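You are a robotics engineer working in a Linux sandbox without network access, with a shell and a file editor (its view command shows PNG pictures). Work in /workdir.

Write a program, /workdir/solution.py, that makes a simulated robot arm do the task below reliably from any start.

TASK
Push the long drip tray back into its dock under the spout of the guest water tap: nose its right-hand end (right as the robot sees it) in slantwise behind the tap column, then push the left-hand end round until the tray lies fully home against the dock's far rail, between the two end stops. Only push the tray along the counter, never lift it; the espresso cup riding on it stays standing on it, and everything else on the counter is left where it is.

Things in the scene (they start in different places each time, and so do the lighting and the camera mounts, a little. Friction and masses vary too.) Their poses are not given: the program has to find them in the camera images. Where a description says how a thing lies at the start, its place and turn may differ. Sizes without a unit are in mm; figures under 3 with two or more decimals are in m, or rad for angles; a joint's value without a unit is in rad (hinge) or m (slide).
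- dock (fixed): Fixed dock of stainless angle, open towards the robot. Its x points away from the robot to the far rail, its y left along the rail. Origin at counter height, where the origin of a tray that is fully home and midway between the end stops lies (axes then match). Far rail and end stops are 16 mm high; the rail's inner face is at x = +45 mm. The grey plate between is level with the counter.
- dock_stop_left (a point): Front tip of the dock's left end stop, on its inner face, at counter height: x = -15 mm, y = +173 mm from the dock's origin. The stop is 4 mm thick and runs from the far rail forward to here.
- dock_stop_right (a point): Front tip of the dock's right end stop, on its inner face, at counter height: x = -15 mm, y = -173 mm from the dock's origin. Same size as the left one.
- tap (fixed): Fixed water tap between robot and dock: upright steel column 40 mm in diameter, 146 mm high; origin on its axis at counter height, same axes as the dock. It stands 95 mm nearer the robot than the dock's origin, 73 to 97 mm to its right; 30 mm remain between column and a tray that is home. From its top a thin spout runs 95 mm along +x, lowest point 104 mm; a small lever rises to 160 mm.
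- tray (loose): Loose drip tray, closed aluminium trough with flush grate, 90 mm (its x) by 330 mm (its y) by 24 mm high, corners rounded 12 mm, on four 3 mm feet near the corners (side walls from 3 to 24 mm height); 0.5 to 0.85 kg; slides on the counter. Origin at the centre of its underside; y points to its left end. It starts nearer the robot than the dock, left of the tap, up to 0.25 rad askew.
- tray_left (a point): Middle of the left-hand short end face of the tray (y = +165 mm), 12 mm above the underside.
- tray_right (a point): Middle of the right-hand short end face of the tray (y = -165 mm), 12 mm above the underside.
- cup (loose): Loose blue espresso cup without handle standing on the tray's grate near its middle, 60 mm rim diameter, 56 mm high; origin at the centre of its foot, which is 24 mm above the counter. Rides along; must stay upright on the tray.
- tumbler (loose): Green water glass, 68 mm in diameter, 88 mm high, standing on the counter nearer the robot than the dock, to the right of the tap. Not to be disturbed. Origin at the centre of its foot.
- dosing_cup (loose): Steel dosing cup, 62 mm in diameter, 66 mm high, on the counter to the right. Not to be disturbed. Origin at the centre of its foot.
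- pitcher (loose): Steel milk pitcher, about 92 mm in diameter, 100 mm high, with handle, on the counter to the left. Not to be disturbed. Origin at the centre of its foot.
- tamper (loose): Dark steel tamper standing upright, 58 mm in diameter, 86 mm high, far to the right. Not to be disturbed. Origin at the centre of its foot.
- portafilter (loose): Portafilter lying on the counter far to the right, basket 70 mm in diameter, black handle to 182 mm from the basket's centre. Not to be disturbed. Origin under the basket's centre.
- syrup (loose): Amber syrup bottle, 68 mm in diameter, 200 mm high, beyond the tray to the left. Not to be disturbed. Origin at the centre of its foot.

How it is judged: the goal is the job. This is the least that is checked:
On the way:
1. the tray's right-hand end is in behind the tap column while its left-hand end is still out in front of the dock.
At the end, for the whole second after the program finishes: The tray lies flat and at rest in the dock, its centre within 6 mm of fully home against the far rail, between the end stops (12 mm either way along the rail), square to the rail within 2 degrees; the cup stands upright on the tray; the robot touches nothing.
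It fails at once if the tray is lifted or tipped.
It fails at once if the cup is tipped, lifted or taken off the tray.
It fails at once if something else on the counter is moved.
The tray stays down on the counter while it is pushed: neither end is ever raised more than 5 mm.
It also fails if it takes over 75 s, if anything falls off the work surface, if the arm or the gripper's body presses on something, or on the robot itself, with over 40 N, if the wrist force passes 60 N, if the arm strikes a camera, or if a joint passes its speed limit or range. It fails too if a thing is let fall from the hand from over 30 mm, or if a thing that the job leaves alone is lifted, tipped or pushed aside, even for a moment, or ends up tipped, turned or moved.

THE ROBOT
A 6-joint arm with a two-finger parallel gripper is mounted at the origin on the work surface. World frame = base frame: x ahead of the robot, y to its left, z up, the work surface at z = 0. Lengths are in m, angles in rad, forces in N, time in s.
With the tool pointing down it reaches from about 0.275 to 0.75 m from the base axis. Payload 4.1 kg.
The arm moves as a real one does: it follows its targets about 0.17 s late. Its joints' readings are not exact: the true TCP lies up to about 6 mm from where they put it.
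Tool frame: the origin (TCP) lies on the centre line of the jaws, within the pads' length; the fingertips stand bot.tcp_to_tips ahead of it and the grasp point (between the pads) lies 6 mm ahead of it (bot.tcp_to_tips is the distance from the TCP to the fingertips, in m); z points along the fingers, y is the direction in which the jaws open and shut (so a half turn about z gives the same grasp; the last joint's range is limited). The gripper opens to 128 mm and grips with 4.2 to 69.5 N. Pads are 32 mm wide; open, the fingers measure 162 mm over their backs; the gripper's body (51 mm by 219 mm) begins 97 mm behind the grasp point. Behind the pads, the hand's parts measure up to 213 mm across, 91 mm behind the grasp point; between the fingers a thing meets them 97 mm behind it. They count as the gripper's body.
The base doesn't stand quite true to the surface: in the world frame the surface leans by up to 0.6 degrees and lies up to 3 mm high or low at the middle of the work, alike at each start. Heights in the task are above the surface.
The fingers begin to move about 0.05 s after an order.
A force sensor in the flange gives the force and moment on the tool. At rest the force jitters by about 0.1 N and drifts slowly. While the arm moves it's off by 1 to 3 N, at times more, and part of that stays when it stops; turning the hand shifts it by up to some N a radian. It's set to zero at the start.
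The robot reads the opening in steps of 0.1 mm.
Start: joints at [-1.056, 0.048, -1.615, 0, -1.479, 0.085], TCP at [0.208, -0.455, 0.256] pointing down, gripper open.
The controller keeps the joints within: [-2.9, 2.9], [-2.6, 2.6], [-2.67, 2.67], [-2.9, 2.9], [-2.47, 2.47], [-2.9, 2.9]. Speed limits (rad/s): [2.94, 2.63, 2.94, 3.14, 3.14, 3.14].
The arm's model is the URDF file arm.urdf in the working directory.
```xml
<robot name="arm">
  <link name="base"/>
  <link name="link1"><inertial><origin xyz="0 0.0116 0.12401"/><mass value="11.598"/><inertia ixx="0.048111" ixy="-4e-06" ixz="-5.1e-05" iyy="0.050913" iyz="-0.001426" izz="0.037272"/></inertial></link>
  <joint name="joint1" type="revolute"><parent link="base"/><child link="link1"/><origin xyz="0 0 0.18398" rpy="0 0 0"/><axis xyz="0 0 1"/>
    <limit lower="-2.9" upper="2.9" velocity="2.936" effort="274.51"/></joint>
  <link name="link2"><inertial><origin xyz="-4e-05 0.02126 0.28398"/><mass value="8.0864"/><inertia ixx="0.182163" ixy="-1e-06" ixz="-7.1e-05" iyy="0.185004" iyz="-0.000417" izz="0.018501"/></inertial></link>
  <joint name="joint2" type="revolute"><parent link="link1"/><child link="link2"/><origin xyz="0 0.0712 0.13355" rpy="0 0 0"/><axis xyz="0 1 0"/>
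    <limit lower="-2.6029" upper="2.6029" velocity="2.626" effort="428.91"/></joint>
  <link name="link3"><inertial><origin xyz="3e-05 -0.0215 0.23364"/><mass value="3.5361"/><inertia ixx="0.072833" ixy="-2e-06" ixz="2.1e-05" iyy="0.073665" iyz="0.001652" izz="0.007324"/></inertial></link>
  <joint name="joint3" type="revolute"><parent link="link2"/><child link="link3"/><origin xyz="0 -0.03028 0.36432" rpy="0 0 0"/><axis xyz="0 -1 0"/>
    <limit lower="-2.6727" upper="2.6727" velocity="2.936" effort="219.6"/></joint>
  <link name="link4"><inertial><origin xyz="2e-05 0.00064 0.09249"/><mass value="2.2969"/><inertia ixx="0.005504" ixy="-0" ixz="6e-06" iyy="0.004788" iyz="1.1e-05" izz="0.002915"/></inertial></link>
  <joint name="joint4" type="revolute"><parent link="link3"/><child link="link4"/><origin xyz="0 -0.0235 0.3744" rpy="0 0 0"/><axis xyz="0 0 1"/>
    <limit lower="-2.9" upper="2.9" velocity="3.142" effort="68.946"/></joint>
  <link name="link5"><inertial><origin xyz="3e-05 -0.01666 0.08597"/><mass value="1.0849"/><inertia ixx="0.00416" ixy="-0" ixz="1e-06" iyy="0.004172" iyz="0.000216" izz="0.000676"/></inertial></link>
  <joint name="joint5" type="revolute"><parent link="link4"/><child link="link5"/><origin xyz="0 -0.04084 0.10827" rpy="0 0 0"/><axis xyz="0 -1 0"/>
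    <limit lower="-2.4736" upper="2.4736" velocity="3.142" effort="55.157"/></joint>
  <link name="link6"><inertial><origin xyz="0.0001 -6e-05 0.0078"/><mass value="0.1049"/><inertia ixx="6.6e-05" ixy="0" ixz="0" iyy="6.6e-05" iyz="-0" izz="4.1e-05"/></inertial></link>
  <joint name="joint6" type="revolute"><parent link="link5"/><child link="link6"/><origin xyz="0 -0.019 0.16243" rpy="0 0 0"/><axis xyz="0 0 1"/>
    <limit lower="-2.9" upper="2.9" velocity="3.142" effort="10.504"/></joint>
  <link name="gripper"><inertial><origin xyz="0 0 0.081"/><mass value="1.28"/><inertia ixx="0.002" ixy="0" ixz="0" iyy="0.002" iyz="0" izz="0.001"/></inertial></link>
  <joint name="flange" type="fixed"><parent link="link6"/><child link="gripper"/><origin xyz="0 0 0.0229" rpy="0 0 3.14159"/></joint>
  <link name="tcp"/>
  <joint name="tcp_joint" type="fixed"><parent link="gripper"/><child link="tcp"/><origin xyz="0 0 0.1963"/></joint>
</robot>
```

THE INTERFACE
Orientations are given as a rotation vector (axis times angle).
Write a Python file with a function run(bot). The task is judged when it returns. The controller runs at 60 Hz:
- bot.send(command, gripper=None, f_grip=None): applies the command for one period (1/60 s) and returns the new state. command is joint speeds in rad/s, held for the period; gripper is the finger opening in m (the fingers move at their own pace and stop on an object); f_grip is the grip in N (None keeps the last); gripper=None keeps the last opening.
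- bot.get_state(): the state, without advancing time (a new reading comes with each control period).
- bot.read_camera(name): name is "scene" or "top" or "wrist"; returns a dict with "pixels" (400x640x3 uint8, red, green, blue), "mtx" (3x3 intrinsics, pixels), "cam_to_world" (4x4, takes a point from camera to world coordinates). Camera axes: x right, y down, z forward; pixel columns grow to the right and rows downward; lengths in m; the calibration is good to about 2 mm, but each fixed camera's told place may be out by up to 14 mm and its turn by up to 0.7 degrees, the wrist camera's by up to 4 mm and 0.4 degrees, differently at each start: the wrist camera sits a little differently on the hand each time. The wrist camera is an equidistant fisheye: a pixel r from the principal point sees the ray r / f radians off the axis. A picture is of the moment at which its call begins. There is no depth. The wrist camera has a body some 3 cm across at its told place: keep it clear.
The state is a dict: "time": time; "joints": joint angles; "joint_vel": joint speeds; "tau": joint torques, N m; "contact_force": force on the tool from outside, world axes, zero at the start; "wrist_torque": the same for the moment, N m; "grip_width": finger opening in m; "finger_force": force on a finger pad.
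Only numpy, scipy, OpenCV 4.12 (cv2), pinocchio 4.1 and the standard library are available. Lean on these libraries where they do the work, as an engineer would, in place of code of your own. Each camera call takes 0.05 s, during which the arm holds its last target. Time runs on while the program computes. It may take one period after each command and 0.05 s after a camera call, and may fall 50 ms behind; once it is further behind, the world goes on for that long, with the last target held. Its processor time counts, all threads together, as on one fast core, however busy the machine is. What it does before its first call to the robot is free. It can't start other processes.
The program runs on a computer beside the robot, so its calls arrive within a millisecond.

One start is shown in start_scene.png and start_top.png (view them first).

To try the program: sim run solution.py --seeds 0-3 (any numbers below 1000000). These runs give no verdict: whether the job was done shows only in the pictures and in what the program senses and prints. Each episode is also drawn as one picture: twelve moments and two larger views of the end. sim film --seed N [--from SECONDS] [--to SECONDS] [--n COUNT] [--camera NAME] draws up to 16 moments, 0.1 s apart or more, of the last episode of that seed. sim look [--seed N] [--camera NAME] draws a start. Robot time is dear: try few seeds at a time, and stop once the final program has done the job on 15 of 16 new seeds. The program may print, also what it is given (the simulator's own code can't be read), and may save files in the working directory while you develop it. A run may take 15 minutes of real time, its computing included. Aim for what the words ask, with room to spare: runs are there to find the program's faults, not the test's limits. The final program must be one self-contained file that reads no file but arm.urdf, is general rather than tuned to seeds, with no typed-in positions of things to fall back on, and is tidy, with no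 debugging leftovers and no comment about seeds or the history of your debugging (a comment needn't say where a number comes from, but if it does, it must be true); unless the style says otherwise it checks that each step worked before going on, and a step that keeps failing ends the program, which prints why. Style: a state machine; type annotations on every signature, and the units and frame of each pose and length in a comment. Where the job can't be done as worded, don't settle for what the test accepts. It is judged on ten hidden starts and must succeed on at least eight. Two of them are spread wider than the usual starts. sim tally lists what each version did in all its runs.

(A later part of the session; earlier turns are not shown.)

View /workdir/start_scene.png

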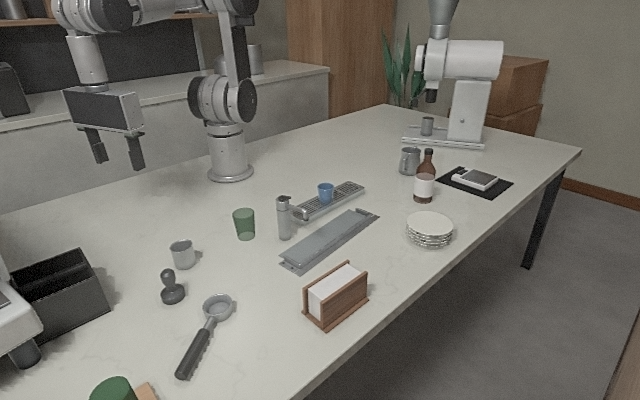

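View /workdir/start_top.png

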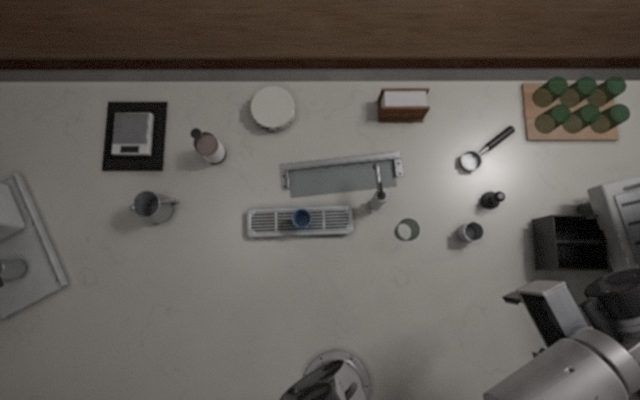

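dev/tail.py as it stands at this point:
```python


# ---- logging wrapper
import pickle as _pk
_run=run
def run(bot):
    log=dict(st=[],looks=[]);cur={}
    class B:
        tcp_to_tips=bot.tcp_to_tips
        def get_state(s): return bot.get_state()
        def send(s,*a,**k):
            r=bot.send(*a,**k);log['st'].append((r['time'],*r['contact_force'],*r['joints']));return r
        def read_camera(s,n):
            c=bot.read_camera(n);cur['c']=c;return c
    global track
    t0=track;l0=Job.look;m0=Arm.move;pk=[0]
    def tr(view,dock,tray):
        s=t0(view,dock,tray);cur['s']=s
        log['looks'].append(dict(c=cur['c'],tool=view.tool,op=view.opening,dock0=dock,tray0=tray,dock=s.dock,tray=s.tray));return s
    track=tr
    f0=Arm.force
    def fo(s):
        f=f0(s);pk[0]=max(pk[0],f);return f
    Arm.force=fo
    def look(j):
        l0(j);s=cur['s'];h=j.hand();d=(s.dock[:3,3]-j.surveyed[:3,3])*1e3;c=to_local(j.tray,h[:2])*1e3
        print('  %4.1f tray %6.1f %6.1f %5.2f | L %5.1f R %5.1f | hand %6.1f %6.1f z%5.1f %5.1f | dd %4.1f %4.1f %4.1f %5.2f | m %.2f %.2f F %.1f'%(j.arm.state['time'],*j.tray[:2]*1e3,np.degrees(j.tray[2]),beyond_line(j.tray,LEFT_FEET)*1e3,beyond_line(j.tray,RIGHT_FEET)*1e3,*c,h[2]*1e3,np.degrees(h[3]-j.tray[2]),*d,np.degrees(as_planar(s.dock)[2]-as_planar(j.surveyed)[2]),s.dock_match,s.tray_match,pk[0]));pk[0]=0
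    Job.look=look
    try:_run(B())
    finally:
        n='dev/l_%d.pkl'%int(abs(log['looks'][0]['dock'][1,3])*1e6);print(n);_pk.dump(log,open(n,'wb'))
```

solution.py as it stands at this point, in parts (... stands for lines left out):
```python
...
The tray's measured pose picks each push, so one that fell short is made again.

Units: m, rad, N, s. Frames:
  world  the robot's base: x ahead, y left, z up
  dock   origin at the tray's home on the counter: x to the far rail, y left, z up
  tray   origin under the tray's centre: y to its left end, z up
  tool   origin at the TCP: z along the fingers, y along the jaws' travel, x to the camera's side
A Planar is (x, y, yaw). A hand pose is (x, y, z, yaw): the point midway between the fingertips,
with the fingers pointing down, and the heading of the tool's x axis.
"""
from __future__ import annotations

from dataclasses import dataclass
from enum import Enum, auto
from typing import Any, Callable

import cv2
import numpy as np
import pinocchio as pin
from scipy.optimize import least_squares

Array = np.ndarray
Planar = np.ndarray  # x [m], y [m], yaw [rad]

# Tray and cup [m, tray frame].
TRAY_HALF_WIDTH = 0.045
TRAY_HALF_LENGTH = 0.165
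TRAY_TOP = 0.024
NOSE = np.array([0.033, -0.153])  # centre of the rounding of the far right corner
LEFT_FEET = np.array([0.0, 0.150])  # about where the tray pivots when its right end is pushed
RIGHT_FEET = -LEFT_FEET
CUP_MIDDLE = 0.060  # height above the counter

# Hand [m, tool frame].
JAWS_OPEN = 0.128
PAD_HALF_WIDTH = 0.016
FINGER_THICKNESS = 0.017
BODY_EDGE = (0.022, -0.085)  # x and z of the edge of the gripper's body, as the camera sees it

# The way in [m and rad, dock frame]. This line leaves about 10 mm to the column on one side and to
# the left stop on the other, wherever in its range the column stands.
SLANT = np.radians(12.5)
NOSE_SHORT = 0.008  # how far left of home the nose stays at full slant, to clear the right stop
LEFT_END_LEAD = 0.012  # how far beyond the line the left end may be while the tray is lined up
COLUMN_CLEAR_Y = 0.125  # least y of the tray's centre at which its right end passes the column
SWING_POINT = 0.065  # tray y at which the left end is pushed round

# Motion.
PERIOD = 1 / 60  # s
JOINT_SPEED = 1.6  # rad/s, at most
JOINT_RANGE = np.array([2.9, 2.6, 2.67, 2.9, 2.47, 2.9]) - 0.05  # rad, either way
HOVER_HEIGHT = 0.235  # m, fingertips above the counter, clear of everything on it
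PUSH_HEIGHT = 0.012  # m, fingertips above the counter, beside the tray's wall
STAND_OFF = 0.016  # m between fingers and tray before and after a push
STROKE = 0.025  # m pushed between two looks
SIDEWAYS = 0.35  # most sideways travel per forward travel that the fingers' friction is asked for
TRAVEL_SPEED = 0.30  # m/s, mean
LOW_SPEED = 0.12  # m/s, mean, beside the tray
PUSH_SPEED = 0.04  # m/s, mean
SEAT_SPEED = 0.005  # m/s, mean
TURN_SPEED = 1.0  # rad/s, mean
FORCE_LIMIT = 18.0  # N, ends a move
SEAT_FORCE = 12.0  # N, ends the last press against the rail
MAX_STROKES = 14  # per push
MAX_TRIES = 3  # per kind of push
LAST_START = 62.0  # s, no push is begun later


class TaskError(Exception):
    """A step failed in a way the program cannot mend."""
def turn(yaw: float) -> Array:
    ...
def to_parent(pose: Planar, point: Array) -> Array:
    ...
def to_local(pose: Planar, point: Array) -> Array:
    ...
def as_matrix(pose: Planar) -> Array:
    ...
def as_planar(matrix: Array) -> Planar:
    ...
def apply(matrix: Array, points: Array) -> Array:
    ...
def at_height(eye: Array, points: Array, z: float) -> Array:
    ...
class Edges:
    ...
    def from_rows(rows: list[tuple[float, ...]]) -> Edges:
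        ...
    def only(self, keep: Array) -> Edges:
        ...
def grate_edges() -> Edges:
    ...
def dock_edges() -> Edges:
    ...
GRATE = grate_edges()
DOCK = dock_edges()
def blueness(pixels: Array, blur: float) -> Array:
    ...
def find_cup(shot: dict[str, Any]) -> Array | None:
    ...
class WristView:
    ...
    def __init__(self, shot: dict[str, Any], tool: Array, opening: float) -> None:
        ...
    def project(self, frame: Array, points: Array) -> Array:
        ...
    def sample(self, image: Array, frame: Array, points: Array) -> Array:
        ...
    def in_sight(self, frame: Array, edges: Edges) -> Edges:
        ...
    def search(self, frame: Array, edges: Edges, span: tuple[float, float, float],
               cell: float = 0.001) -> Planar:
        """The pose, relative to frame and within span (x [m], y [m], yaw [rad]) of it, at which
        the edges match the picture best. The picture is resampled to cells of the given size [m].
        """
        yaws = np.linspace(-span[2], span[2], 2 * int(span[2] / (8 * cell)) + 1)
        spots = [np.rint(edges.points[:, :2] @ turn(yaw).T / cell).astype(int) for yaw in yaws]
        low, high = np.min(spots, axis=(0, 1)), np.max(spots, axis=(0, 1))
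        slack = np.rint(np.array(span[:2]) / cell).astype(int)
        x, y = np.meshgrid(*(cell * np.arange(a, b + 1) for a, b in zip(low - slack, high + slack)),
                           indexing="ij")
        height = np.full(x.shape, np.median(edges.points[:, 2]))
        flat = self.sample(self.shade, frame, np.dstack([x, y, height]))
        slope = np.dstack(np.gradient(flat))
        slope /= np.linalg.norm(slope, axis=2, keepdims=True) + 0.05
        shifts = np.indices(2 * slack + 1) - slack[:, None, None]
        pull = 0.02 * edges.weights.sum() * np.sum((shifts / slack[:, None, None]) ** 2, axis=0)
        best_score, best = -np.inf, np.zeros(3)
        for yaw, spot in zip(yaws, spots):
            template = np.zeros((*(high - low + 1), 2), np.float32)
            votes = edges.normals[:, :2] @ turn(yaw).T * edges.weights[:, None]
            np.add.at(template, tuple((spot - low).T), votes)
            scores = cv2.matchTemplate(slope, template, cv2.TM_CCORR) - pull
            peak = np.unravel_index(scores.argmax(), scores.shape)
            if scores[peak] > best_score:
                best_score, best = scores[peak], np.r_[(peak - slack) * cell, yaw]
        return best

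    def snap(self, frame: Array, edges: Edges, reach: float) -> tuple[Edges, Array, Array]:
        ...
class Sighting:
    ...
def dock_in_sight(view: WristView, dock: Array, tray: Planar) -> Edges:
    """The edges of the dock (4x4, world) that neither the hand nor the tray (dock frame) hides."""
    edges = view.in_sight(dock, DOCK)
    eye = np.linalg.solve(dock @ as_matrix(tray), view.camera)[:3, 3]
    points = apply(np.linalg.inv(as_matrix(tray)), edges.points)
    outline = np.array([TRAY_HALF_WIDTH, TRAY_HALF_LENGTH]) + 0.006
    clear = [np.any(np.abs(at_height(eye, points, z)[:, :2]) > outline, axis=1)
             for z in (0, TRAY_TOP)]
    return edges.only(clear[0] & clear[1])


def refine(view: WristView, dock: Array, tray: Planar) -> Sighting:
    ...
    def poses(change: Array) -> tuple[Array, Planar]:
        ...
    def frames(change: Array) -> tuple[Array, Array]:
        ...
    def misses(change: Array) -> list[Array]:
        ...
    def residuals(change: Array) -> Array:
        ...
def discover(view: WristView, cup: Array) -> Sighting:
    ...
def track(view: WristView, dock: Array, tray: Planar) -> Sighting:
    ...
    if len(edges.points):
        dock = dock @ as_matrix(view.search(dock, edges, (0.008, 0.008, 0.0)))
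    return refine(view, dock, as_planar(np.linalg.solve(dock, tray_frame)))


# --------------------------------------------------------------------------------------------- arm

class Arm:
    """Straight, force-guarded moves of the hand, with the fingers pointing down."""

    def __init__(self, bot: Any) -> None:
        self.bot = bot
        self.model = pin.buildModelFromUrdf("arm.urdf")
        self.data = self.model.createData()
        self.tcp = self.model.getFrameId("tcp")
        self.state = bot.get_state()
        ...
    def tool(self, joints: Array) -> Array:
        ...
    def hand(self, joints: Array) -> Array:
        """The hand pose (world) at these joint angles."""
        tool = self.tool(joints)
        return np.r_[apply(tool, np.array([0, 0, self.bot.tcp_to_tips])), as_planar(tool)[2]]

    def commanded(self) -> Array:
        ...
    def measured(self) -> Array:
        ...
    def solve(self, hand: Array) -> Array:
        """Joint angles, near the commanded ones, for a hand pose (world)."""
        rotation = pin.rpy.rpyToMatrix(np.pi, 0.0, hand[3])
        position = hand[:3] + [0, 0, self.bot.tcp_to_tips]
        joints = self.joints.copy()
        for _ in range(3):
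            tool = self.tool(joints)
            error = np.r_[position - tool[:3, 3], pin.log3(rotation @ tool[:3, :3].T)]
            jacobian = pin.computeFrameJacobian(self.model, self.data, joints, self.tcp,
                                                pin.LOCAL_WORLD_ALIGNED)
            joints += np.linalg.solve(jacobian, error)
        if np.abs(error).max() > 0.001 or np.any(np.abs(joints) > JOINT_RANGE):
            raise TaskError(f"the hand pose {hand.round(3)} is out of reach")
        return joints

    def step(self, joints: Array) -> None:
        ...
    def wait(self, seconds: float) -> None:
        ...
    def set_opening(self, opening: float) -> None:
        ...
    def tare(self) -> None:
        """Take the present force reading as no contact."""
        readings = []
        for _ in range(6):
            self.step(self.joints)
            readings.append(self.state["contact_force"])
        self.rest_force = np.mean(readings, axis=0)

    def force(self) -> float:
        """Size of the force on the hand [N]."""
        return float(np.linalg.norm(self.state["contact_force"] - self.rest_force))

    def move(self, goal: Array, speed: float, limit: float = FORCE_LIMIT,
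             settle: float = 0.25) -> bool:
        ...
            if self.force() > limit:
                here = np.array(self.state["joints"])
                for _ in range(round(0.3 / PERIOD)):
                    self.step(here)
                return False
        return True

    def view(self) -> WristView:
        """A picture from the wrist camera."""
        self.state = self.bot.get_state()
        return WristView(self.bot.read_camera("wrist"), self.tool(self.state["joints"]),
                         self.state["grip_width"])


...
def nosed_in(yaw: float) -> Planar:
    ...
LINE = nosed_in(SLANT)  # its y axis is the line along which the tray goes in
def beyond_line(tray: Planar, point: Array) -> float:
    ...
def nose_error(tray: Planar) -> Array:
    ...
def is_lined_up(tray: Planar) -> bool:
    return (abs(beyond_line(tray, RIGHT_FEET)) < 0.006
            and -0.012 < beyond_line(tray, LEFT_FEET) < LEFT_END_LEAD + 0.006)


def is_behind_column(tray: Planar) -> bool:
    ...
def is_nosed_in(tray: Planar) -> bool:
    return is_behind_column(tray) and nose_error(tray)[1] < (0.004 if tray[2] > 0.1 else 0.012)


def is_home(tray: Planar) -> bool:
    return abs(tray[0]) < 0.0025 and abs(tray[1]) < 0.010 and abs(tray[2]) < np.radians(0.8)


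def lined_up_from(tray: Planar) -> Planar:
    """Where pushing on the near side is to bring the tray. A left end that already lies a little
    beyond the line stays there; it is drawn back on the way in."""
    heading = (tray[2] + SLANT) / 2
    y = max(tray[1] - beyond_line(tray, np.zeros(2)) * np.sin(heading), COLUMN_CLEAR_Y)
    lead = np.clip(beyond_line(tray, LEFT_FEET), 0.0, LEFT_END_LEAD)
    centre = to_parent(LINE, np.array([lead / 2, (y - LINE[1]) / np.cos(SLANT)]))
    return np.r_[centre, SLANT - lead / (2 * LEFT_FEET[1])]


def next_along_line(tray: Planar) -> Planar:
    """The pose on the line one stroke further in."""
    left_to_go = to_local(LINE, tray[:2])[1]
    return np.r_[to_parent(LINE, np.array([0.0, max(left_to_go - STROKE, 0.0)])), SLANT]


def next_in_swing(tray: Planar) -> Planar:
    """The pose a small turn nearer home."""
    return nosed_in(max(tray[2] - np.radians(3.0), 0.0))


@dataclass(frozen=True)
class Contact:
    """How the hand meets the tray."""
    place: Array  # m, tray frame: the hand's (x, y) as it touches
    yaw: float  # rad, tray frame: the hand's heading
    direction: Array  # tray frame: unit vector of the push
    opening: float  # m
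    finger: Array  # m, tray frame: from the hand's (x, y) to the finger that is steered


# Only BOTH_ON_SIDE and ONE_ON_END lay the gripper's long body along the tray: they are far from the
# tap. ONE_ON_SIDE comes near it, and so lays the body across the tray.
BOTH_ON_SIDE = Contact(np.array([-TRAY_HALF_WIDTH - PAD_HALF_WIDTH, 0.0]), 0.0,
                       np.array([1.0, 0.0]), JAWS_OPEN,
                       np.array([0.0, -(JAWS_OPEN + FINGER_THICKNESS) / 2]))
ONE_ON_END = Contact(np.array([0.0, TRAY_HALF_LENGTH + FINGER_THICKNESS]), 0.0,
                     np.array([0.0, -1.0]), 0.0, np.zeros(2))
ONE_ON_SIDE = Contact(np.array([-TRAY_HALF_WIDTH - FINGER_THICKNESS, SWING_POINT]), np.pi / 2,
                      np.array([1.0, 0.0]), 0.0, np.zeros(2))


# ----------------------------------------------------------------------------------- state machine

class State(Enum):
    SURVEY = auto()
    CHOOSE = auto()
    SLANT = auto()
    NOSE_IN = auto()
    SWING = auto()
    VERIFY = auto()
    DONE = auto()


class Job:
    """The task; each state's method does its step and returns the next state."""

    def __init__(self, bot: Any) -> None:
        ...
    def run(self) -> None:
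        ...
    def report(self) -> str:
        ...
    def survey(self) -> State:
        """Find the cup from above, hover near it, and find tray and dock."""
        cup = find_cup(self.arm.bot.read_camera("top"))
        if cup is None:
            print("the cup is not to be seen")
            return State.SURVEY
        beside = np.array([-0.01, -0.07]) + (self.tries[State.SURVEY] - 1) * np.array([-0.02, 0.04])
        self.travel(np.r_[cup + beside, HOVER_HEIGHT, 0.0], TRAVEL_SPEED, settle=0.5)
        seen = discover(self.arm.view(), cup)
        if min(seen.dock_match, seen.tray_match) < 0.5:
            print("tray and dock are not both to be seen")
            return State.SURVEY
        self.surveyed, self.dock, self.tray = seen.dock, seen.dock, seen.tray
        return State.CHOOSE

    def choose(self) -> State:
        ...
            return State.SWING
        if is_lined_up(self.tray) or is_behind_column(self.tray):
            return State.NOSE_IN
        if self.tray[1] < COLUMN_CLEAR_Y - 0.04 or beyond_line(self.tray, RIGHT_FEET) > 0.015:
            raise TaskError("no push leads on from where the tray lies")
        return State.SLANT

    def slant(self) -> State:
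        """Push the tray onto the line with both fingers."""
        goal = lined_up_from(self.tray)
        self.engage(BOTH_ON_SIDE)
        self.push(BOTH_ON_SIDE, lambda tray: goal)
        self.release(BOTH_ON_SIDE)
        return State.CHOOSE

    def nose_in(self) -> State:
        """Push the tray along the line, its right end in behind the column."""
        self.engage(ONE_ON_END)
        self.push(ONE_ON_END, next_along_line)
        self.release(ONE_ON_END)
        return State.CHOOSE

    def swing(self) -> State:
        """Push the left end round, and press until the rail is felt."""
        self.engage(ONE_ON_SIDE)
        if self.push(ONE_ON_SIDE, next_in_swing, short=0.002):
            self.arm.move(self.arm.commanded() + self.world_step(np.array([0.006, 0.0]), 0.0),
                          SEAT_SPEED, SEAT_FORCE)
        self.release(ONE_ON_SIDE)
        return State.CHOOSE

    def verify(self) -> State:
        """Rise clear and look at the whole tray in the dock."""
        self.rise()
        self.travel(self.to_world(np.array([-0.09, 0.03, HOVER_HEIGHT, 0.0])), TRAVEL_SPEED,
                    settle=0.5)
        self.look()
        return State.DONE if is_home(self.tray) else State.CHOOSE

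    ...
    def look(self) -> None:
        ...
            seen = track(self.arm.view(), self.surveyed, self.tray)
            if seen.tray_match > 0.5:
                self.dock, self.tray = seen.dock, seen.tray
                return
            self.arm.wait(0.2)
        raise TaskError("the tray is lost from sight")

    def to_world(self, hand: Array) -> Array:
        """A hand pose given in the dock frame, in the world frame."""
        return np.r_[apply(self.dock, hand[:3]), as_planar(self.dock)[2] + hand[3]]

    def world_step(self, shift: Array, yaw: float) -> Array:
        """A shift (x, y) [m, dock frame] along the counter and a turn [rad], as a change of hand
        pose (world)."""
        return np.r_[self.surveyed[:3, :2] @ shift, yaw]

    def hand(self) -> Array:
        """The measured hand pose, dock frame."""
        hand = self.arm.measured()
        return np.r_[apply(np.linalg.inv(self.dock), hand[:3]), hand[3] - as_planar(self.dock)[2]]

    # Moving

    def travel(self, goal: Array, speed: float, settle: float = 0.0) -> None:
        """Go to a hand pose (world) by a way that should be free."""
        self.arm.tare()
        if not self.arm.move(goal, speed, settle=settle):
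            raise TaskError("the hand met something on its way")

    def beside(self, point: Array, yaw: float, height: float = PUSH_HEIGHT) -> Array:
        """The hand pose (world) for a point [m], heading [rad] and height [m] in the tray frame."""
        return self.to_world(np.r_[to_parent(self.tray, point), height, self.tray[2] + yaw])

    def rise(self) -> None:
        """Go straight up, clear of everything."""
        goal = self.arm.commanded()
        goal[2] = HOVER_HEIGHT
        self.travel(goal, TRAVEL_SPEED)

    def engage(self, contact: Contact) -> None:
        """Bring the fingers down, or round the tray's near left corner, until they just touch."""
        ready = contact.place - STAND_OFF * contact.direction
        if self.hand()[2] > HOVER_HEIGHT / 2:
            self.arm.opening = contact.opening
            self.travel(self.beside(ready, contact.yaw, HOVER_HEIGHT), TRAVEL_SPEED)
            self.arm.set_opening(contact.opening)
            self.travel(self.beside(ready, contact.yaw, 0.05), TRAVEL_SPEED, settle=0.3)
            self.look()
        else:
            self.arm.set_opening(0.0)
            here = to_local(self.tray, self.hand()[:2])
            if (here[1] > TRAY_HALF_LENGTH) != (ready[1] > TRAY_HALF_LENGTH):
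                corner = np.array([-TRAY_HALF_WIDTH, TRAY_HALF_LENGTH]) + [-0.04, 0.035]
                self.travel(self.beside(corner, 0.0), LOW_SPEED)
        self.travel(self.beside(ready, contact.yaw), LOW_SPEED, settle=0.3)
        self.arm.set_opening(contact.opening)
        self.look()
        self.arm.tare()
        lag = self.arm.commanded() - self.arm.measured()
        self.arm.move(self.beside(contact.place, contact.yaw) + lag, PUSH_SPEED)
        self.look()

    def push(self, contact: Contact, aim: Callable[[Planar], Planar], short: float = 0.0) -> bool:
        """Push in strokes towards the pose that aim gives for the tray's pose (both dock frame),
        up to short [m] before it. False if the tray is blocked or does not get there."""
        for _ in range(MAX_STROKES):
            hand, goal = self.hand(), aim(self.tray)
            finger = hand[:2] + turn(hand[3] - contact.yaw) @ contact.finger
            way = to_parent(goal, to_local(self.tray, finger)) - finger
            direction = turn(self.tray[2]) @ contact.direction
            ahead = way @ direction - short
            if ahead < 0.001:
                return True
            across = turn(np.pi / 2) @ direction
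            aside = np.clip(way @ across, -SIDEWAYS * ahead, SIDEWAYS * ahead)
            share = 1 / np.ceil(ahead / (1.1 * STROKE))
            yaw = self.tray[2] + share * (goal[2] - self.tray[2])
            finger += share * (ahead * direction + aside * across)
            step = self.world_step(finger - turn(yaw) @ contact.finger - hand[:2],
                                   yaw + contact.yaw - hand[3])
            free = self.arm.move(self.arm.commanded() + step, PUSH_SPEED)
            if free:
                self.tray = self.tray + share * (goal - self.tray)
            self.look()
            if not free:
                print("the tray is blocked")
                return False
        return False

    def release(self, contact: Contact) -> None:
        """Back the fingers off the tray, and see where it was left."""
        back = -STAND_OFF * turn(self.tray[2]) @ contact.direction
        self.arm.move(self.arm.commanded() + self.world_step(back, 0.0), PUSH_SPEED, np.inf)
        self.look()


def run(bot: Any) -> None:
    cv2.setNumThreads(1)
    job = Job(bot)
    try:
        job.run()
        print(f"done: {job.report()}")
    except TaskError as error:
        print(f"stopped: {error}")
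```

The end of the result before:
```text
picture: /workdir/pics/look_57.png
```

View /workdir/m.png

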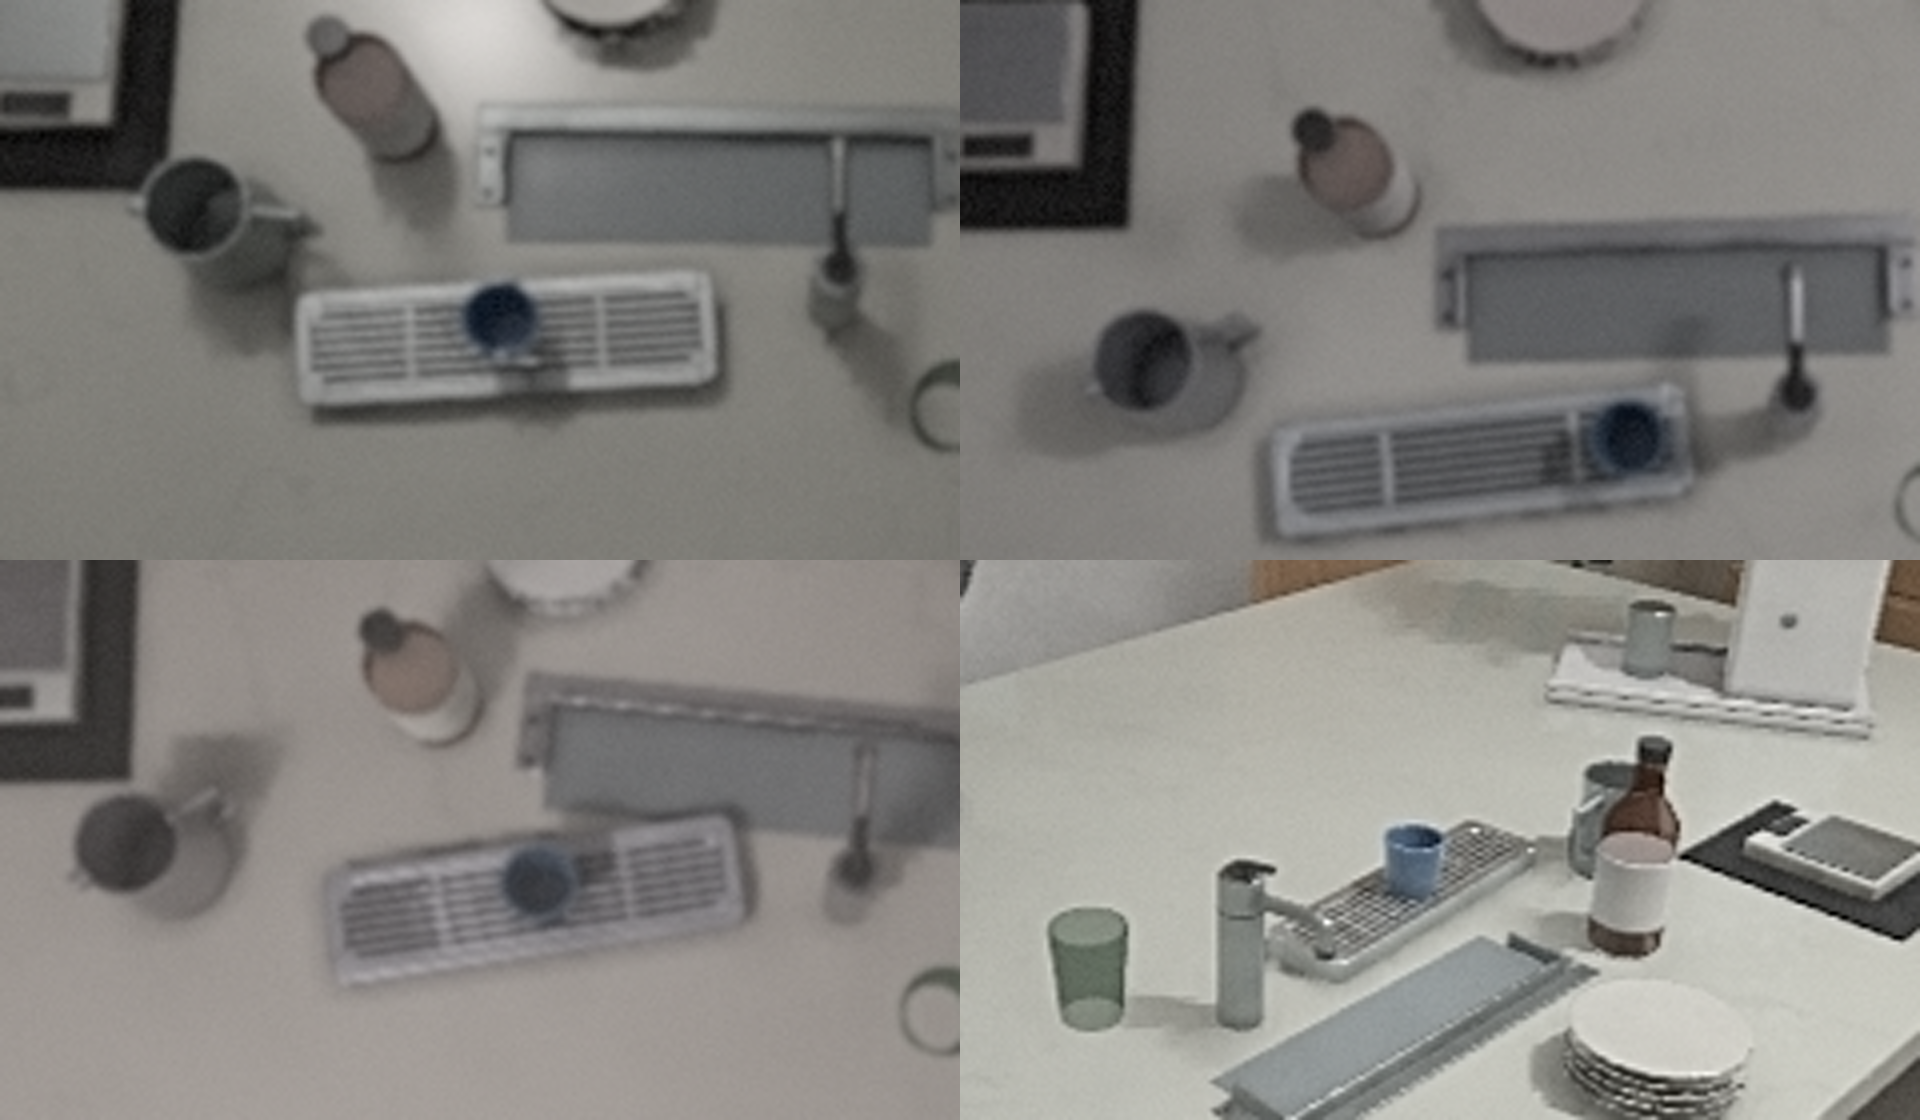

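```bash
cd /workdir; python3 - <<'E'
s=open('solution.py').read()
def R(a,b,n=1):
    global s
    assert s.count(a)>=1,a
    assert n==0 or s.count(a)==n,(a,s.count(a))
    s=s.replace(a,b)
def between(a,b,new):
    global s
    i=s.index(a);j=s.index(b,i);s=s[:i]+new+s[j:]
R('''A Planar is (x, y, yaw). A hand pose is (x, y, z, yaw): the point midway between the fingertips,
with the fingers pointing down, and the heading of the tool's x axis.
''','''A Planar is (x, y, yaw). A hand pose is (x, y, z, yaw, roll, pitch): the point midway between the
fingertips, the heading of the tool's x axis, and the hand's lean from pointing straight down (roll
takes the wrist to the heading's right, pitch takes it ahead).
''')
R("from dataclasses import dataclass","from dataclasses import dataclass, replace")
R("from scipy.optimize import least_squares\n","from scipy.optimize import least_squares\nfrom scipy.spatial.transform import Rotation\n")
R("CUP_MIDDLE =","GYRATION = 0.127  # radius of gyration of the feet's friction\nCUP_MIDDLE =")
R("COLUMN_CLEAR_Y = 0.125  # least y of the tray's centre at which its right end passes the column\n",
"COLUMN_CLEAR_Y = 0.120  # least y of the tray's centre at which its right end passes the column\nBODY_CLEAR_Y = 0.095  # least y of the tray's point in front of the open hand, to clear the tap\n")
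between("PUSH_HEIGHT =","MAX_STROKES",'''STAND_OFF = 0.012  # m between fingers and tray before and after a push
STROKE = 0.035  # m pushed between two looks
SWING_STROKE = np.radians(4.5)  # rad turned between two looks
SIDEWAYS = 0.5  # most sideways travel per forward travel that the fingers' friction is asked for
TRAVEL_PACE = 1.0  # m/s^2, peak acceleration high up
LOW_PACE = 0.6  # m/s^2, beside the tray
PUSH_PACE = 0.09  # m/s^2, gentle enough not to set the arm bobbing
SEAT_PACE = 0.02  # m/s^2, for the last press
TURN_PACE = 4.0  # rad/s^2
FORCE_LIMIT = 22.0  # N, along the counter or up and down; ends a move
SEAT_FORCE = 14.0  # N, ends the last press against the rail
SEAT_TRAVEL = 0.009  # m, the longest last press
GIVE = 0.0006  # m/s per N at which a pushing hand yields to force up or down
MAX_GIVE = 0.003  # m per stroke
''')
R("pull = 0.02 * edges.weights.sum() * np.sum((shifts / slack[:, None, None]) ** 2, axis=0)",
  "pull = 4.0 * np.sum((shifts / slack[:, None, None]) ** 2, axis=0)  # towards the guess")
R('''    return edges.only(clear[0] & clear[1])
''','''    steep = np.linalg.norm((points - eye)[:, :2], axis=1) < 1.3 * eye[2]
    return edges.only(clear[0] & clear[1] & steep)
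''')
R('''    """The edges of the dock (4x4, world) that neither the hand nor the tray (dock frame) hides."""''',
'''    """The edges of the dock (4x4, world) that are seen from steeply enough above, and that neither
    the hand nor the tray (dock frame) hides."""''')
R('''class Arm:
    """Straight, force-guarded moves of the hand, with the fingers pointing down."""
''','''FINGERS_DOWN = np.diag([1.0, -1.0, -1.0])  # the tool's axes (world) with no yaw and no lean


class Arm:
    """Straight, force-guarded moves of the hand."""
''')
R('''        return np.r_[apply(tool, np.array([0, 0, self.bot.tcp_to_tips])), as_planar(tool)[2]]
''','''        angles = Rotation.from_matrix(tool[:3, :3] @ FINGERS_DOWN).as_euler("ZXY")
        return np.r_[apply(tool, np.array([0, 0, self.bot.tcp_to_tips])), angles]
''')
R('''        rotation = pin.rpy.rpyToMatrix(np.pi, 0.0, hand[3])
        position = hand[:3] + [0, 0, self.bot.tcp_to_tips]
''','''        rotation = Rotation.from_euler("ZXY", hand[3:]).as_matrix() @ FINGERS_DOWN
        position = hand[:3] - rotation[:, 2] * self.bot.tcp_to_tips
''')
between("    def force(self)","    def view(self)",'''    def force(self) -> Array:
        """The force on the hand [N, world]."""
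        return self.state["contact_force"] - self.rest_force

    def move(self, goal: Array, pace: float, limit: float = FORCE_LIMIT, settle: float = 0.2,
             give: float = 0.0) -> bool:
        """Go to a hand pose (world) with a peak acceleration of pace [m/s^2], and settle [s].

        Fingers that drag down the tray's wall wedge it on the counter, and ones that drag up raise
        it, so the hand's height can yield to the force, by give [m/s per N]. If the force passes
        limit [N], the hand stops where it is and the answer is False.
        """
        start = self.commanded()
        way = goal - start
        effort = max(np.linalg.norm(way[:3]) / pace, np.linalg.norm(way[3:]) / TURN_PACE)
        duration = max(np.sqrt(2 * np.pi * effort), 0.3)
        yielded = np.zeros(6)
        for time in np.arange(PERIOD, duration + settle + PERIOD, PERIOD):
            phase = 2 * np.pi * min(time / duration, 1.0)
            self.step(self.solve(start + way * (phase - np.sin(phase)) / (2 * np.pi) + yielded))
            force = self.force()
            yielded[2] = np.clip(yielded[2] + give * force[2] * PERIOD, -MAX_GIVE, MAX_GIVE)
            if max(np.linalg.norm(force[:2]), abs(force[2])) > limit:
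                here = np.array(self.state["joints"])
                for _ in range(round(0.3 / PERIOD)):
                    self.step(here)
                return False
        return True

''')
R("LEFT_END_LEAD + 0.006","2 * LEFT_END_LEAD")
between("def lined_up_from","def next_along_line",'''def lined_up(tray: Planar, y: float) -> Planar:
    """The tray on the line with its centre at about y [m]. A left end that already lies a little
    beyond the line stays there; it is drawn back on the way in."""
    lead = np.clip(beyond_line(tray, LEFT_FEET), 0.0, LEFT_END_LEAD)
    centre = to_parent(LINE, np.array([lead / 2, (y - LINE[1]) / np.cos(SLANT)]))
    return np.r_[centre, SLANT - lead / (2 * LEFT_FEET[1])]


''')
R("tray[2] - np.radians(3.0)","tray[2] - SWING_STROKE")
between("@dataclass(frozen=True)","# ----------------------------------------------------------------------------------- state",'''@dataclass(frozen=True)
class Contact:
    """How the hand meets the tray."""
    hand: Array  # hand pose, tray frame, as it touches
    direction: Array  # tray frame: unit vector (x, y) of the push
    opening: float  # m
    finger: Array  # m, tray frame: (x, y) from the hand to the finger that is steered

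    def backed_off(self) -> Array:
        """The hand pose (tray frame) just clear of the tray."""
        return self.hand - np.r_[STAND_OFF * self.direction, np.zeros(4)]


BOTH_ON_SIDE = Contact(np.array([-TRAY_HALF_WIDTH - PAD_HALF_WIDTH, 0.0, 0.013, 0.0, 0.0, 0.0]),
                       np.array([1.0, 0.0]), JAWS_OPEN,
                       np.array([0.0, -(JAWS_OPEN + FINGER_THICKNESS) / 2]))
# Leaning back keeps the camera and the gripper's body off the bottle; leaning right lifts the
# body over the pitcher.
ONE_ON_END = Contact(np.array([0.003, TRAY_HALF_LENGTH + FINGER_THICKNESS + 0.001, 0.015,
                               0.0, np.radians(8), np.radians(-20)]),
                     np.array([0.0, -1.0]), 0.0, np.zeros(2))
# A quarter turn lays the gripper's long body across the tray, clear of the tap.
ONE_ON_SIDE = Contact(np.array([-TRAY_HALF_WIDTH - FINGER_THICKNESS, SWING_POINT, 0.013,
                                np.pi / 2, 0.0, 0.0]),
                      np.array([1.0, 0.0]), 0.0, np.zeros(2))
# The hand pose (tray frame) by which the shut fingers pass between the near side and the left end.
CORNER = np.r_[-TRAY_HALF_WIDTH - 0.038, ONE_ON_END.backed_off()[1:]]


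''')
R("np.r_[cup + beside, HOVER_HEIGHT, 0.0], TRAVEL_SPEED","np.r_[cup + beside, HOVER_HEIGHT, 0.0, 0.0, 0.0], TRAVEL_PACE")
between("    def slant(self)","    def nose_in",'''    def slant(self) -> State:
        """Push the tray onto the line with both fingers. On the way it is carried to the right,
        which makes room for the fingers at its left end."""
        ahead = max(-beyond_line(self.tray, np.zeros(2)), 0.001)
        y = max(self.tray[1] - SIDEWAYS * ahead, COLUMN_CLEAR_Y)
        turning_point = -GYRATION ** 2 * (SLANT - self.tray[2]) / ahead
        hand = BOTH_ON_SIDE.hand.copy()
        hand[1] = np.clip(turning_point, max(BODY_CLEAR_Y - min(y, self.tray[1]), -0.05), 0.03)
        contact = replace(BOTH_ON_SIDE, hand=hand)
        self.engage(contact)
        self.push(contact, lambda tray: lined_up(tray, y))
        self.release(contact)
        return State.CHOOSE

''')
R('''            self.arm.move(self.arm.commanded() + self.world_step(np.array([0.006, 0.0]), 0.0),
                          SEAT_SPEED, SEAT_FORCE)
''','''            press = self.world_step(np.array([SEAT_TRAVEL, 0.0]), 0.0)
            self.arm.move(self.arm.commanded() + press, SEAT_PACE, SEAT_FORCE, give=GIVE)
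''')
R('''        self.travel(self.to_world(np.array([-0.09, 0.03, HOVER_HEIGHT, 0.0])), TRAVEL_SPEED,
                    settle=0.5)
''','''        overlook = np.array([-0.09, 0.03, HOVER_HEIGHT, 0.0, 0.0, 0.0])  # hand pose, tray frame
        self.travel(self.to_world(overlook), TRAVEL_PACE, settle=0.5)
''')
between("    def to_world(self","def run(bot",'''    def to_world(self, hand: Array) -> Array:
        """A hand pose given in the tray frame, in the world frame."""
        tray = self.dock @ as_matrix(self.tray)
        return np.r_[apply(tray, hand[:3]), as_planar(tray)[2] + hand[3], hand[4:]]

    def world_step(self, shift: Array, yaw: float) -> Array:
        """A shift (x, y) [m, dock frame] along the counter and a turn [rad], as a change of hand
        pose (world)."""
        return np.r_[self.surveyed[:3, :2] @ shift, yaw, 0.0, 0.0]

    def hand(self) -> Array:
        """The measured hand pose, dock frame."""
        hand = self.arm.measured()
        return np.r_[apply(np.linalg.inv(self.dock), hand[:3]),
                     hand[3] - as_planar(self.dock)[2], hand[4:]]

    # Moving

    def travel(self, goal: Array, pace: float, settle: float = 0.0) -> None:
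        """Go to a hand pose (world) at pace [m/s^2] by a way that should be free; settle [s]."""
        self.arm.tare()
        if not self.arm.move(goal, pace, settle=settle):
            raise TaskError("the hand met something on its way")

    def rise(self) -> None:
        """Go straight up, clear of everything."""
        goal = self.arm.commanded()
        goal[2] = HOVER_HEIGHT
        self.travel(goal, TRAVEL_PACE)

    def engage(self, contact: Contact) -> None:
        """Bring the fingers down, or round the tray's near left corner, until they just touch."""
        ready = contact.backed_off()
        if self.hand()[2] > HOVER_HEIGHT / 2:
            self.arm.opening = contact.opening
            self.travel(self.to_world(np.r_[ready[:2], HOVER_HEIGHT, ready[3:]]), TRAVEL_PACE)
            self.arm.set_opening(contact.opening)
            self.travel(self.to_world(np.r_[ready[:2], 0.045, ready[3:]]), TRAVEL_PACE, settle=0.3)
            self.look()
        else:
            self.arm.set_opening(0.0)
            here = to_local(self.tray, self.hand()[:2])
            if (here[1] > TRAY_HALF_LENGTH) != (ready[1] > TRAY_HALF_LENGTH):
                self.travel(self.to_world(CORNER), LOW_PACE, settle=0.1)
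        self.travel(self.to_world(ready), LOW_PACE, settle=0.3)
        self.arm.set_opening(contact.opening)
        self.look()
        self.arm.tare()
        self.arm.move(self.to_world(contact.hand), PUSH_PACE, give=GIVE)
        self.look()

    def push(self, contact: Contact, aim: Callable[[Planar], Planar], short: float = 0.0) -> bool:
        """Push in strokes towards the pose that aim gives for the tray's pose (both dock frame),
        up to short [m] before it. False if the tray is blocked or does not get there."""
        across = turn(np.pi / 2) @ contact.direction  # tray frame
        first_touch = None
        for _ in range(MAX_STROKES):
            hand, goal = self.hand(), aim(self.tray)
            finger = hand[:2] + turn(hand[3] - contact.hand[3]) @ contact.finger  # dock frame
            touch = to_local(self.tray, finger)
            first_touch = touch if first_touch is None else first_touch
            touch = touch - across * (across @ (touch - first_touch))  # a slip is not chased
            way = turn(-self.tray[2]) @ (to_parent(goal, touch) - finger)  # tray frame
            ahead = way @ contact.direction - short
            if ahead < 0.0012:
                return True
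            aside = np.clip(way @ across, -SIDEWAYS * ahead, SIDEWAYS * ahead)
            share = 1 / np.ceil(ahead / (1.1 * STROKE))
            yaw = self.tray[2] + share * (goal[2] - self.tray[2])
            finger += share * turn(self.tray[2]) @ (ahead * contact.direction + aside * across)
            step = self.world_step(finger - turn(yaw) @ contact.finger - hand[:2],
                                   yaw + contact.hand[3] - hand[3])
            free = self.arm.move(self.arm.commanded() + step, PUSH_PACE, give=GIVE)
            done = share * min(np.linalg.norm((self.hand() - hand)[:2])
                               / np.linalg.norm(step[:2]), 1.0)
            self.tray = self.tray + done * (goal - self.tray)
            self.look()
            if not free:
                print("the tray is blocked")
                return False
        return False

    def release(self, contact: Contact) -> None:
        """Back the fingers off the tray, and see where it was left."""
        back = -STAND_OFF * turn(self.tray[2]) @ contact.direction
        self.arm.move(self.arm.commanded() + self.world_step(back, 0.0), PUSH_PACE, np.inf)
        self.look()


''')
open('solution.py','w').write(s)
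t=open('dev/tail.py').read()
t=t.replace("f=f0(s);pk[0]=max(pk[0],f);return f","f=f0(s);pk[0]=max(pk[0],np.hypot(*f[:2]));pk[1]=max(pk[1],f[2]);pk[2]=min(pk[2],f[2]);return f").replace("pk=[0]","pk=[0,0,0]").replace("F %.1f'","F %.1f z %.1f %.1f'").replace("pk[0]));pk[0]=0","*pk));pk[:]=0,0,0")
open('dev/tail.py','w').write(t)
E
cat solution.py dev/tail.py > dev/logged.py; sim run dev/logged.py --seeds 105;  sim run dev/logged.py --seeds 129
```

```text
seed 105: ran (40.93 s, 2.51 s of it while the program computed)
  peaks (forces smoothed over 0.04 s; joint_speed as a share of its limit): {'wrist_N': 31.41, 'joint_speed': 0.55}
  printed:
    tray and dock are not both to be seen
    at 5.3 s the tray is at x -126.8 mm, y 192.9 mm, 3.83 deg from home
       9.0 tray -127.8  196.7  4.09 | L -28.1 R -72.0 | hand  -71.3  -49.8 z 47.5  -0.1 | dd -0.2 -2.6 -0.2 -0.13 | m 0.89 0.95 F 7.5 z 2.5 -2.7
      10.0 tray -127.8  193.8  4.05 | L -28.6 R -72.7 | hand  -72.8  -49.2 z 13.1   0.0 | dd -0.3  0.5  0.1 -0.09 | m 0.97 0.96 F 1.4 z 0.7 -1.8
      11.3 tray -127.1  193.7  4.29 | L -28.6 R -71.4 | hand  -62.7  -48.6 z 13.1  -0.2 | dd -0.4  0.3  0.2 -0.10 | m 0.89 0.97 F 7.5 z 5.8 -1.5
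      13.1 tray  -97.6  187.2  8.69 | L -12.6 R -32.6 | hand  -62.5  -48.6 z 13.5  -0.3 | dd -0.8 -4.4  0.6 -0.06 | m 0.52 0.95 F 9.1 z 5.6 -3.1
      14.9 tray  -73.1  168.3 12.95 | L  -3.9 R  -1.6 | hand  -62.6  -49.0 z 13.4  -0.3 | dd -0.8  6.4  1.5 -0.18 | m 0.79 1.00 F 7.0 z 2.1 -2.2
      15.5 tray  -72.1  168.6 13.01 | L  -3.1 R  -0.4 | hand  -62.6  -48.9 z 13.5  -0.4 | dd -0.8  6.3  1.5 -0.18 | m 0.80 1.00 F 11.0 z 7.2 -2.2
      16.7 tray  -71.0  173.2 12.90 | L  -0.8 R   1.3 | hand  -74.0  -49.5 z 13.7  -0.4 | dd -1.0  2.4  1.9 -0.11 | m 0.81 0.96 F 6.9 z 1.1 -2.1
    at 16.7 s the tray is at x -71.0 mm, y 173.2 mm, 12.90 deg from home
      20.6 tray  -64.3  170.0 12.77 | L   5.4 R   6.9 | hand    0.6  195.1 z 13.9   0.0 | dd -5.6  6.0  1.0 -0.01 | m 0.36 0.95 F 4.2 z 1.2 -3.4
      21.9 tray  -63.2  168.3 12.75 | L   6.2 R   7.5 | hand    2.9  185.6 z 15.8   0.0 | dd -6.1  5.7  0.9 -0.02 | m 0.41 0.96 F 5.0 z 1.9 -1.6
      23.8 tray  -67.5  144.9 13.86 | L  -6.0 R   1.1 | hand    3.3  185.1 z 15.6  -1.3 | dd  3.1 -5.3  1.0 -0.03 | m 0.53 0.97 F 6.3 z 1.4 -1.8
      25.6 tray  -56.5  108.2 12.71 | L  -0.1 R   1.0 | hand    3.0  185.6 z 15.7  -0.2 | dd  2.3 -2.8  1.2 -0.07 | m 0.57 0.94 F 6.0 z 0.9 -0.9
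      27.4 tray  -47.8   65.7 12.88 | L  -1.3 R   0.7 | hand    3.1  185.4 z 15.6  -0.4 | dd  1.8  5.8  1.2 -0.09 | m 0.66 0.98 F 6.0 z 1.1 -1.3
      29.2 tray  -38.3   36.4 12.83 | L   1.8 R   3.5 | hand    3.0  185.5 z 15.5  -0.3 | dd  1.1  1.2  1.4 -0.12 | m 0.60 0.96 F 6.0 z 0.7 -0.8
      30.5 tray  -35.1   17.8 12.92 | L   0.6 R   2.8 | hand    3.1  185.0 z 16.1  -0.5 | dd  0.7  2.4  1.6 -0.12 | m 0.58 0.96 F 28.6 z 1.3 -2.0
    the tray is blocked
      31.7 tray  -35.3   18.3 12.94 | L   0.5 R   2.8 | hand    3.4  196.7 z 15.8  -0.5 | dd  0.9  1.7  1.4 -0.12 | m 0.62 0.98 F 11.7 z 1.5 -3.3
    at 31.7 s the tray is at x -35.3 mm, y 18.3 mm, 12.94 deg from home
      32.5 tray  -35.5   18.1 12.95 | L   0.2 R   2.6 | hand    3.4  195.2 z 15.4  -0.0 | dd  1.2  1.9  1.3 -0.11 | m 0.62 1.00 F 1.6 z 0.3 -0.4
      33.7 tray  -35.4   17.5 13.00 | L   0.0 R   2.7 | hand    3.3  185.4 z 15.2  -0.0 | dd  0.9  2.4  1.4 -0.13 | m 0.62 0.96 F 15.5 z 0.4 -2.8
      34.5 tray  -35.3   17.5 13.00 | L   0.2 R   2.8 | hand    3.3  185.6 z 15.2  -0.1 | dd  0.8  2.4  1.4 -0.15 | m 0.62 0.96 F 22.2 z 1.3 -2.6
    the tray is blocked
      35.6 tray  -35.8   12.2 13.03 | L  -1.6 R   1.2 | hand    3.2  197.0 z 15.7  -0.0 | dd  1.3  7.8  1.0 -0.18 | m 0.65 0.99 F 8.7 z 0.7 -2.8
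    at 35.6 s the tray is at x -35.8 mm, y 12.2 mm, 13.03 deg from home
      36.4 tray  -35.8   18.2 12.94 | L   0.1 R   2.3 | hand    3.6  195.7 z 15.6   0.1 | dd  1.3  1.8  1.1 -0.10 | m 0.62 0.98 F 0.9 z 0.4 -0.7
      37.7 tray  -35.5   17.7 13.01 | L  -0.0 R   2.6 | hand    3.2  185.3 z 15.0  -0.0 | dd  0.9  2.4  1.3 -0.13 | m 0.62 1.00 F 15.6 z 0.7 -3.1
      38.4 tray  -35.6   17.5 12.98 | L  -0.1 R   2.4 | hand    3.2  185.6 z 15.0  -0.1 | dd  1.1  2.4  1.2 -0.12 | m 0.62 0.99 F 22.8 z 0.0 -3.1
    the tray is blocked
      39.6 tray  -35.8   12.3 13.01 | L  -1.5 R   1.2 | hand    3.2  197.0 z 15.3  -0.0 | dd  1.2  7.8  1.1 -0.15 | m 0.62 0.98 F 8.9 z 1.1 -3.6
    at 39.6 s the tray is at x -35.8 mm, y 12.3 mm, 13.01 deg from home
    stopped: NOSE_IN did not work in 3 tries; at 39.6 s the tray is at x -35.8 mm, y 12.3 mm, 13.01 deg from home
    dev/l_86782.pkl
seed 105 drawn, picture: /workdir/pics/film_8_105.png
1 run
seed 129: ran (46.54 s, 1.24 s of it while the program computed)
  peaks (forces smoothed over 0.04 s; joint_speed as a share of its limit): {'wrist_N': 30.8, 'joint_speed': 0.55}
  printed:
    at 2.8 s the tray is at x -132.1 mm, y 175.6 mm, -4.13 deg from home
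       6.3 tray -131.5  174.9 -4.16 | L -15.4 R -101.4 | hand  -72.1  -50.6 z 47.5  -0.1 | dd -0.0  1.9 -0.4  0.13 | m 0.89 0.92 F 6.2 z 2.7 -2.2
       7.4 tray -131.7  180.1 -4.12 | L -14.5 R -100.3 | hand  -73.0  -50.3 z 13.5  -0.0 | dd  0.6 -3.1 -0.4  0.09 | m 0.95 0.96 F 1.8 z 1.1 -1.1
       8.7 tray -131.5  174.8 -4.13 | L -15.4 R -101.3 | hand  -61.1  -49.9 z 12.9  -0.0 | dd -0.1  2.0 -0.4  0.11 | m 0.90 0.96 F 1.6 z 0.6 -0.7
      10.4 tray -109.7  167.2  1.13 | L  -9.2 R -68.3 | hand  -59.9  -50.6 z 13.0   0.2 | dd -0.2  1.8  0.0  0.17 | m 0.92 0.95 F 16.7 z 12.7 -3.6
      12.2 tray  -86.4  158.7  6.67 | L  -2.6 R -33.1 | hand  -59.9  -50.7 z 13.3   0.2 | dd -0.6  0.5  0.4  0.17 | m 0.91 0.94 F 12.1 z 7.2 -2.9
      13.8 tray  -65.3  150.7 12.37 | L   1.3 R   0.7 | hand  -59.9  -50.8 z 13.5   0.1 | dd -0.8  0.0  0.7  0.16 | m 0.96 0.94 F 12.0 z 7.2 -4.0
      15.0 tray  -65.4  150.6 12.42 | L   1.1 R   0.7 | hand  -71.5  -50.7 z 13.7   0.1 | dd -0.8  0.1  0.6  0.14 | m 1.00 0.95 F 4.1 z 1.6 -3.3
    at 15.0 s the tray is at x -65.4 mm, y 150.6 mm, 12.42 deg from home
      19.0 tray  -65.6  149.4 12.60 | L   0.2 R   0.8 | hand    1.7  194.1 z 14.2  -0.1 | dd  0.1  2.6  1.0  0.06 | m 0.71 0.89 F 2.6 z 2.5 -1.0
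      20.2 tray  -65.6  149.6 12.57 | L   0.3 R   0.6 | hand    3.1  183.1 z 15.4   0.0 | dd  0.2  2.5  1.0  0.07 | m 0.72 0.98 F 1.1 z 1.2 -0.5
      22.0 tray  -58.4  119.9 12.74 | L   0.5 R   1.8 | hand    3.7  179.4 z 15.7  -0.3 | dd -0.0  2.2  1.3  0.11 | m 0.74 0.98 F 7.3 z 0.6 -1.8
      23.9 tray  -50.9   86.3 12.95 | L  -0.0 R   2.3 | hand    3.8  179.1 z 15.5  -0.5 | dd -0.2  1.8  1.6  0.19 | m 0.76 0.95 F 7.9 z 1.7 -0.8
      25.7 tray  -43.7   52.5 12.96 | L  -0.3 R   2.1 | hand    3.8  179.2 z 15.6  -0.5 | dd -0.1  1.2  1.5  0.21 | m 0.89 0.97 F 9.3 z 3.0 -3.4
      27.5 tray  -36.0   18.6 12.98 | L  -0.2 R   2.3 | hand    3.8  179.3 z 15.7  -0.5 | dd -0.2  0.8  1.5  0.25 | m 0.88 0.96 F 7.6 z 1.1 -0.9
      29.0 tray  -32.9   -2.7 12.53 | L  -0.7 R  -0.5 | hand    3.6  179.4 z 15.9  -0.0 | dd -0.4  0.6  1.3  0.22 | m 0.84 0.97 F 8.9 z 1.5 -0.7
      30.1 tray  -32.8   -3.6 12.56 | L  -0.8 R  -0.5 | hand    3.7  191.4 z 15.9  -0.0 | dd -0.3  0.7  1.3  0.21 | m 0.82 0.94 F 7.8 z 0.8 -0.6
    at 30.1 s the tray is at x -32.8 mm, y -3.6 mm, 12.56 deg from home
      33.4 tray  -33.0   -3.6 12.50 | L  -0.8 R  -0.8 | hand  -71.3   68.5 z 14.1  90.0 | dd -1.3 -3.7  0.4  0.16 | m 0.89 0.82 F 7.3 z 1.4 -2.9
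      34.5 tray  -32.8   -3.4 12.47 | L  -0.5 R  -0.7 | hand  -61.9   65.0 z 12.7  90.0 | dd -1.7 -3.9  0.8  0.19 | m 0.92 0.85 F 1.2 z 0.8 -0.9
      35.5 tray  -32.4   -3.2 12.33 | L   0.3 R  -0.6 | hand  -59.2   65.4 z 13.0  88.2 | dd -1.6 -3.9  0.9  0.20 | m 0.90 0.84 F 22.5 z 21.3 -0.8
    the tray is blocked
      36.7 tray  -32.5   -3.3 12.31 | L   0.2 R  -0.8 | hand  -71.1   65.1 z 13.5  88.2 | dd -1.6 -3.9  0.9  0.21 | m 0.95 0.80 F 1.5 z 0.3 -1.0
    at 36.7 s the tray is at x -32.5 mm, y -3.3 mm, 12.31 deg from home
      37.5 tray  -32.2   -3.2 12.48 | L   0.1 R  -0.0 | hand  -74.2   64.9 z 14.0  89.8 | dd -1.5 -3.7  0.5  0.15 | m 0.92 0.82 F 1.5 z 0.5 -1.0
      38.8 tray  -32.4   -3.2 12.29 | L   0.4 R  -0.7 | hand  -61.9   65.0 z 13.0  90.2 | dd -1.7 -4.0  0.8  0.18 | m 0.92 0.81 F 1.2 z 1.0 -0.4
      39.8 tray  -31.9   -2.8 12.01 | L   1.7 R  -0.8 | hand  -59.1   66.2 z 13.1  88.3 | dd -1.7 -4.0  1.1  0.22 | m 0.87 0.87 F 23.6 z 20.9 -0.4
    the tray is blocked
      40.9 tray  -31.9   -3.0 12.12 | L   1.3 R  -0.6 | hand  -71.4   65.8 z 13.9  88.3 | dd -1.5 -3.8  0.7  0.18 | m 0.82 0.88 F 1.0 z 0.9 -0.7
    at 40.9 s the tray is at x -31.9 mm, y -3.0 mm, 12.12 deg from home
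      41.7 tray  -31.7   -2.9 12.28 | L   1.2 R   0.0 | hand  -74.2   64.9 z 13.9  89.9 | dd -1.4 -3.7  0.5  0.14 | m 0.89 0.82 F 1.2 z 1.1 -0.2
      43.0 tray  -32.1   -3.0 12.00 | L   1.5 R  -1.1 | hand  -61.8   64.9 z 12.7  90.2 | dd -1.4 -3.8  0.6  0.19 | m 0.87 0.80 F 0.8 z 0.2 -1.1
      44.0 tray  -31.4   -2.6 11.89 | L   2.6 R  -0.6 | hand  -59.3   66.2 z 12.5  88.3 | dd -1.5 -3.9  0.8  0.19 | m 0.92 0.86 F 23.4 z 19.6 -1.0
    the tray is blocked
      45.1 tray  -31.4   -2.6 11.80 | L   2.8 R  -0.9 | hand  -71.3   65.6 z 13.2  88.4 | dd -1.5 -3.8  0.7  0.23 | m 0.92 0.82 F 1.0 z 0.0 -1.7
    at 45.1 s the tray is at x -31.4 mm, y -2.6 mm, 11.80 deg from home
    stopped: SWING did not work in 3 tries; at 45.1 s the tray is at x -31.4 mm, y -2.6 mm, 11.80 deg from home
    dev/l_12437.pkl
seed 129 drawn, picture: /workdir/pics/film_9_129.png
1 run
```

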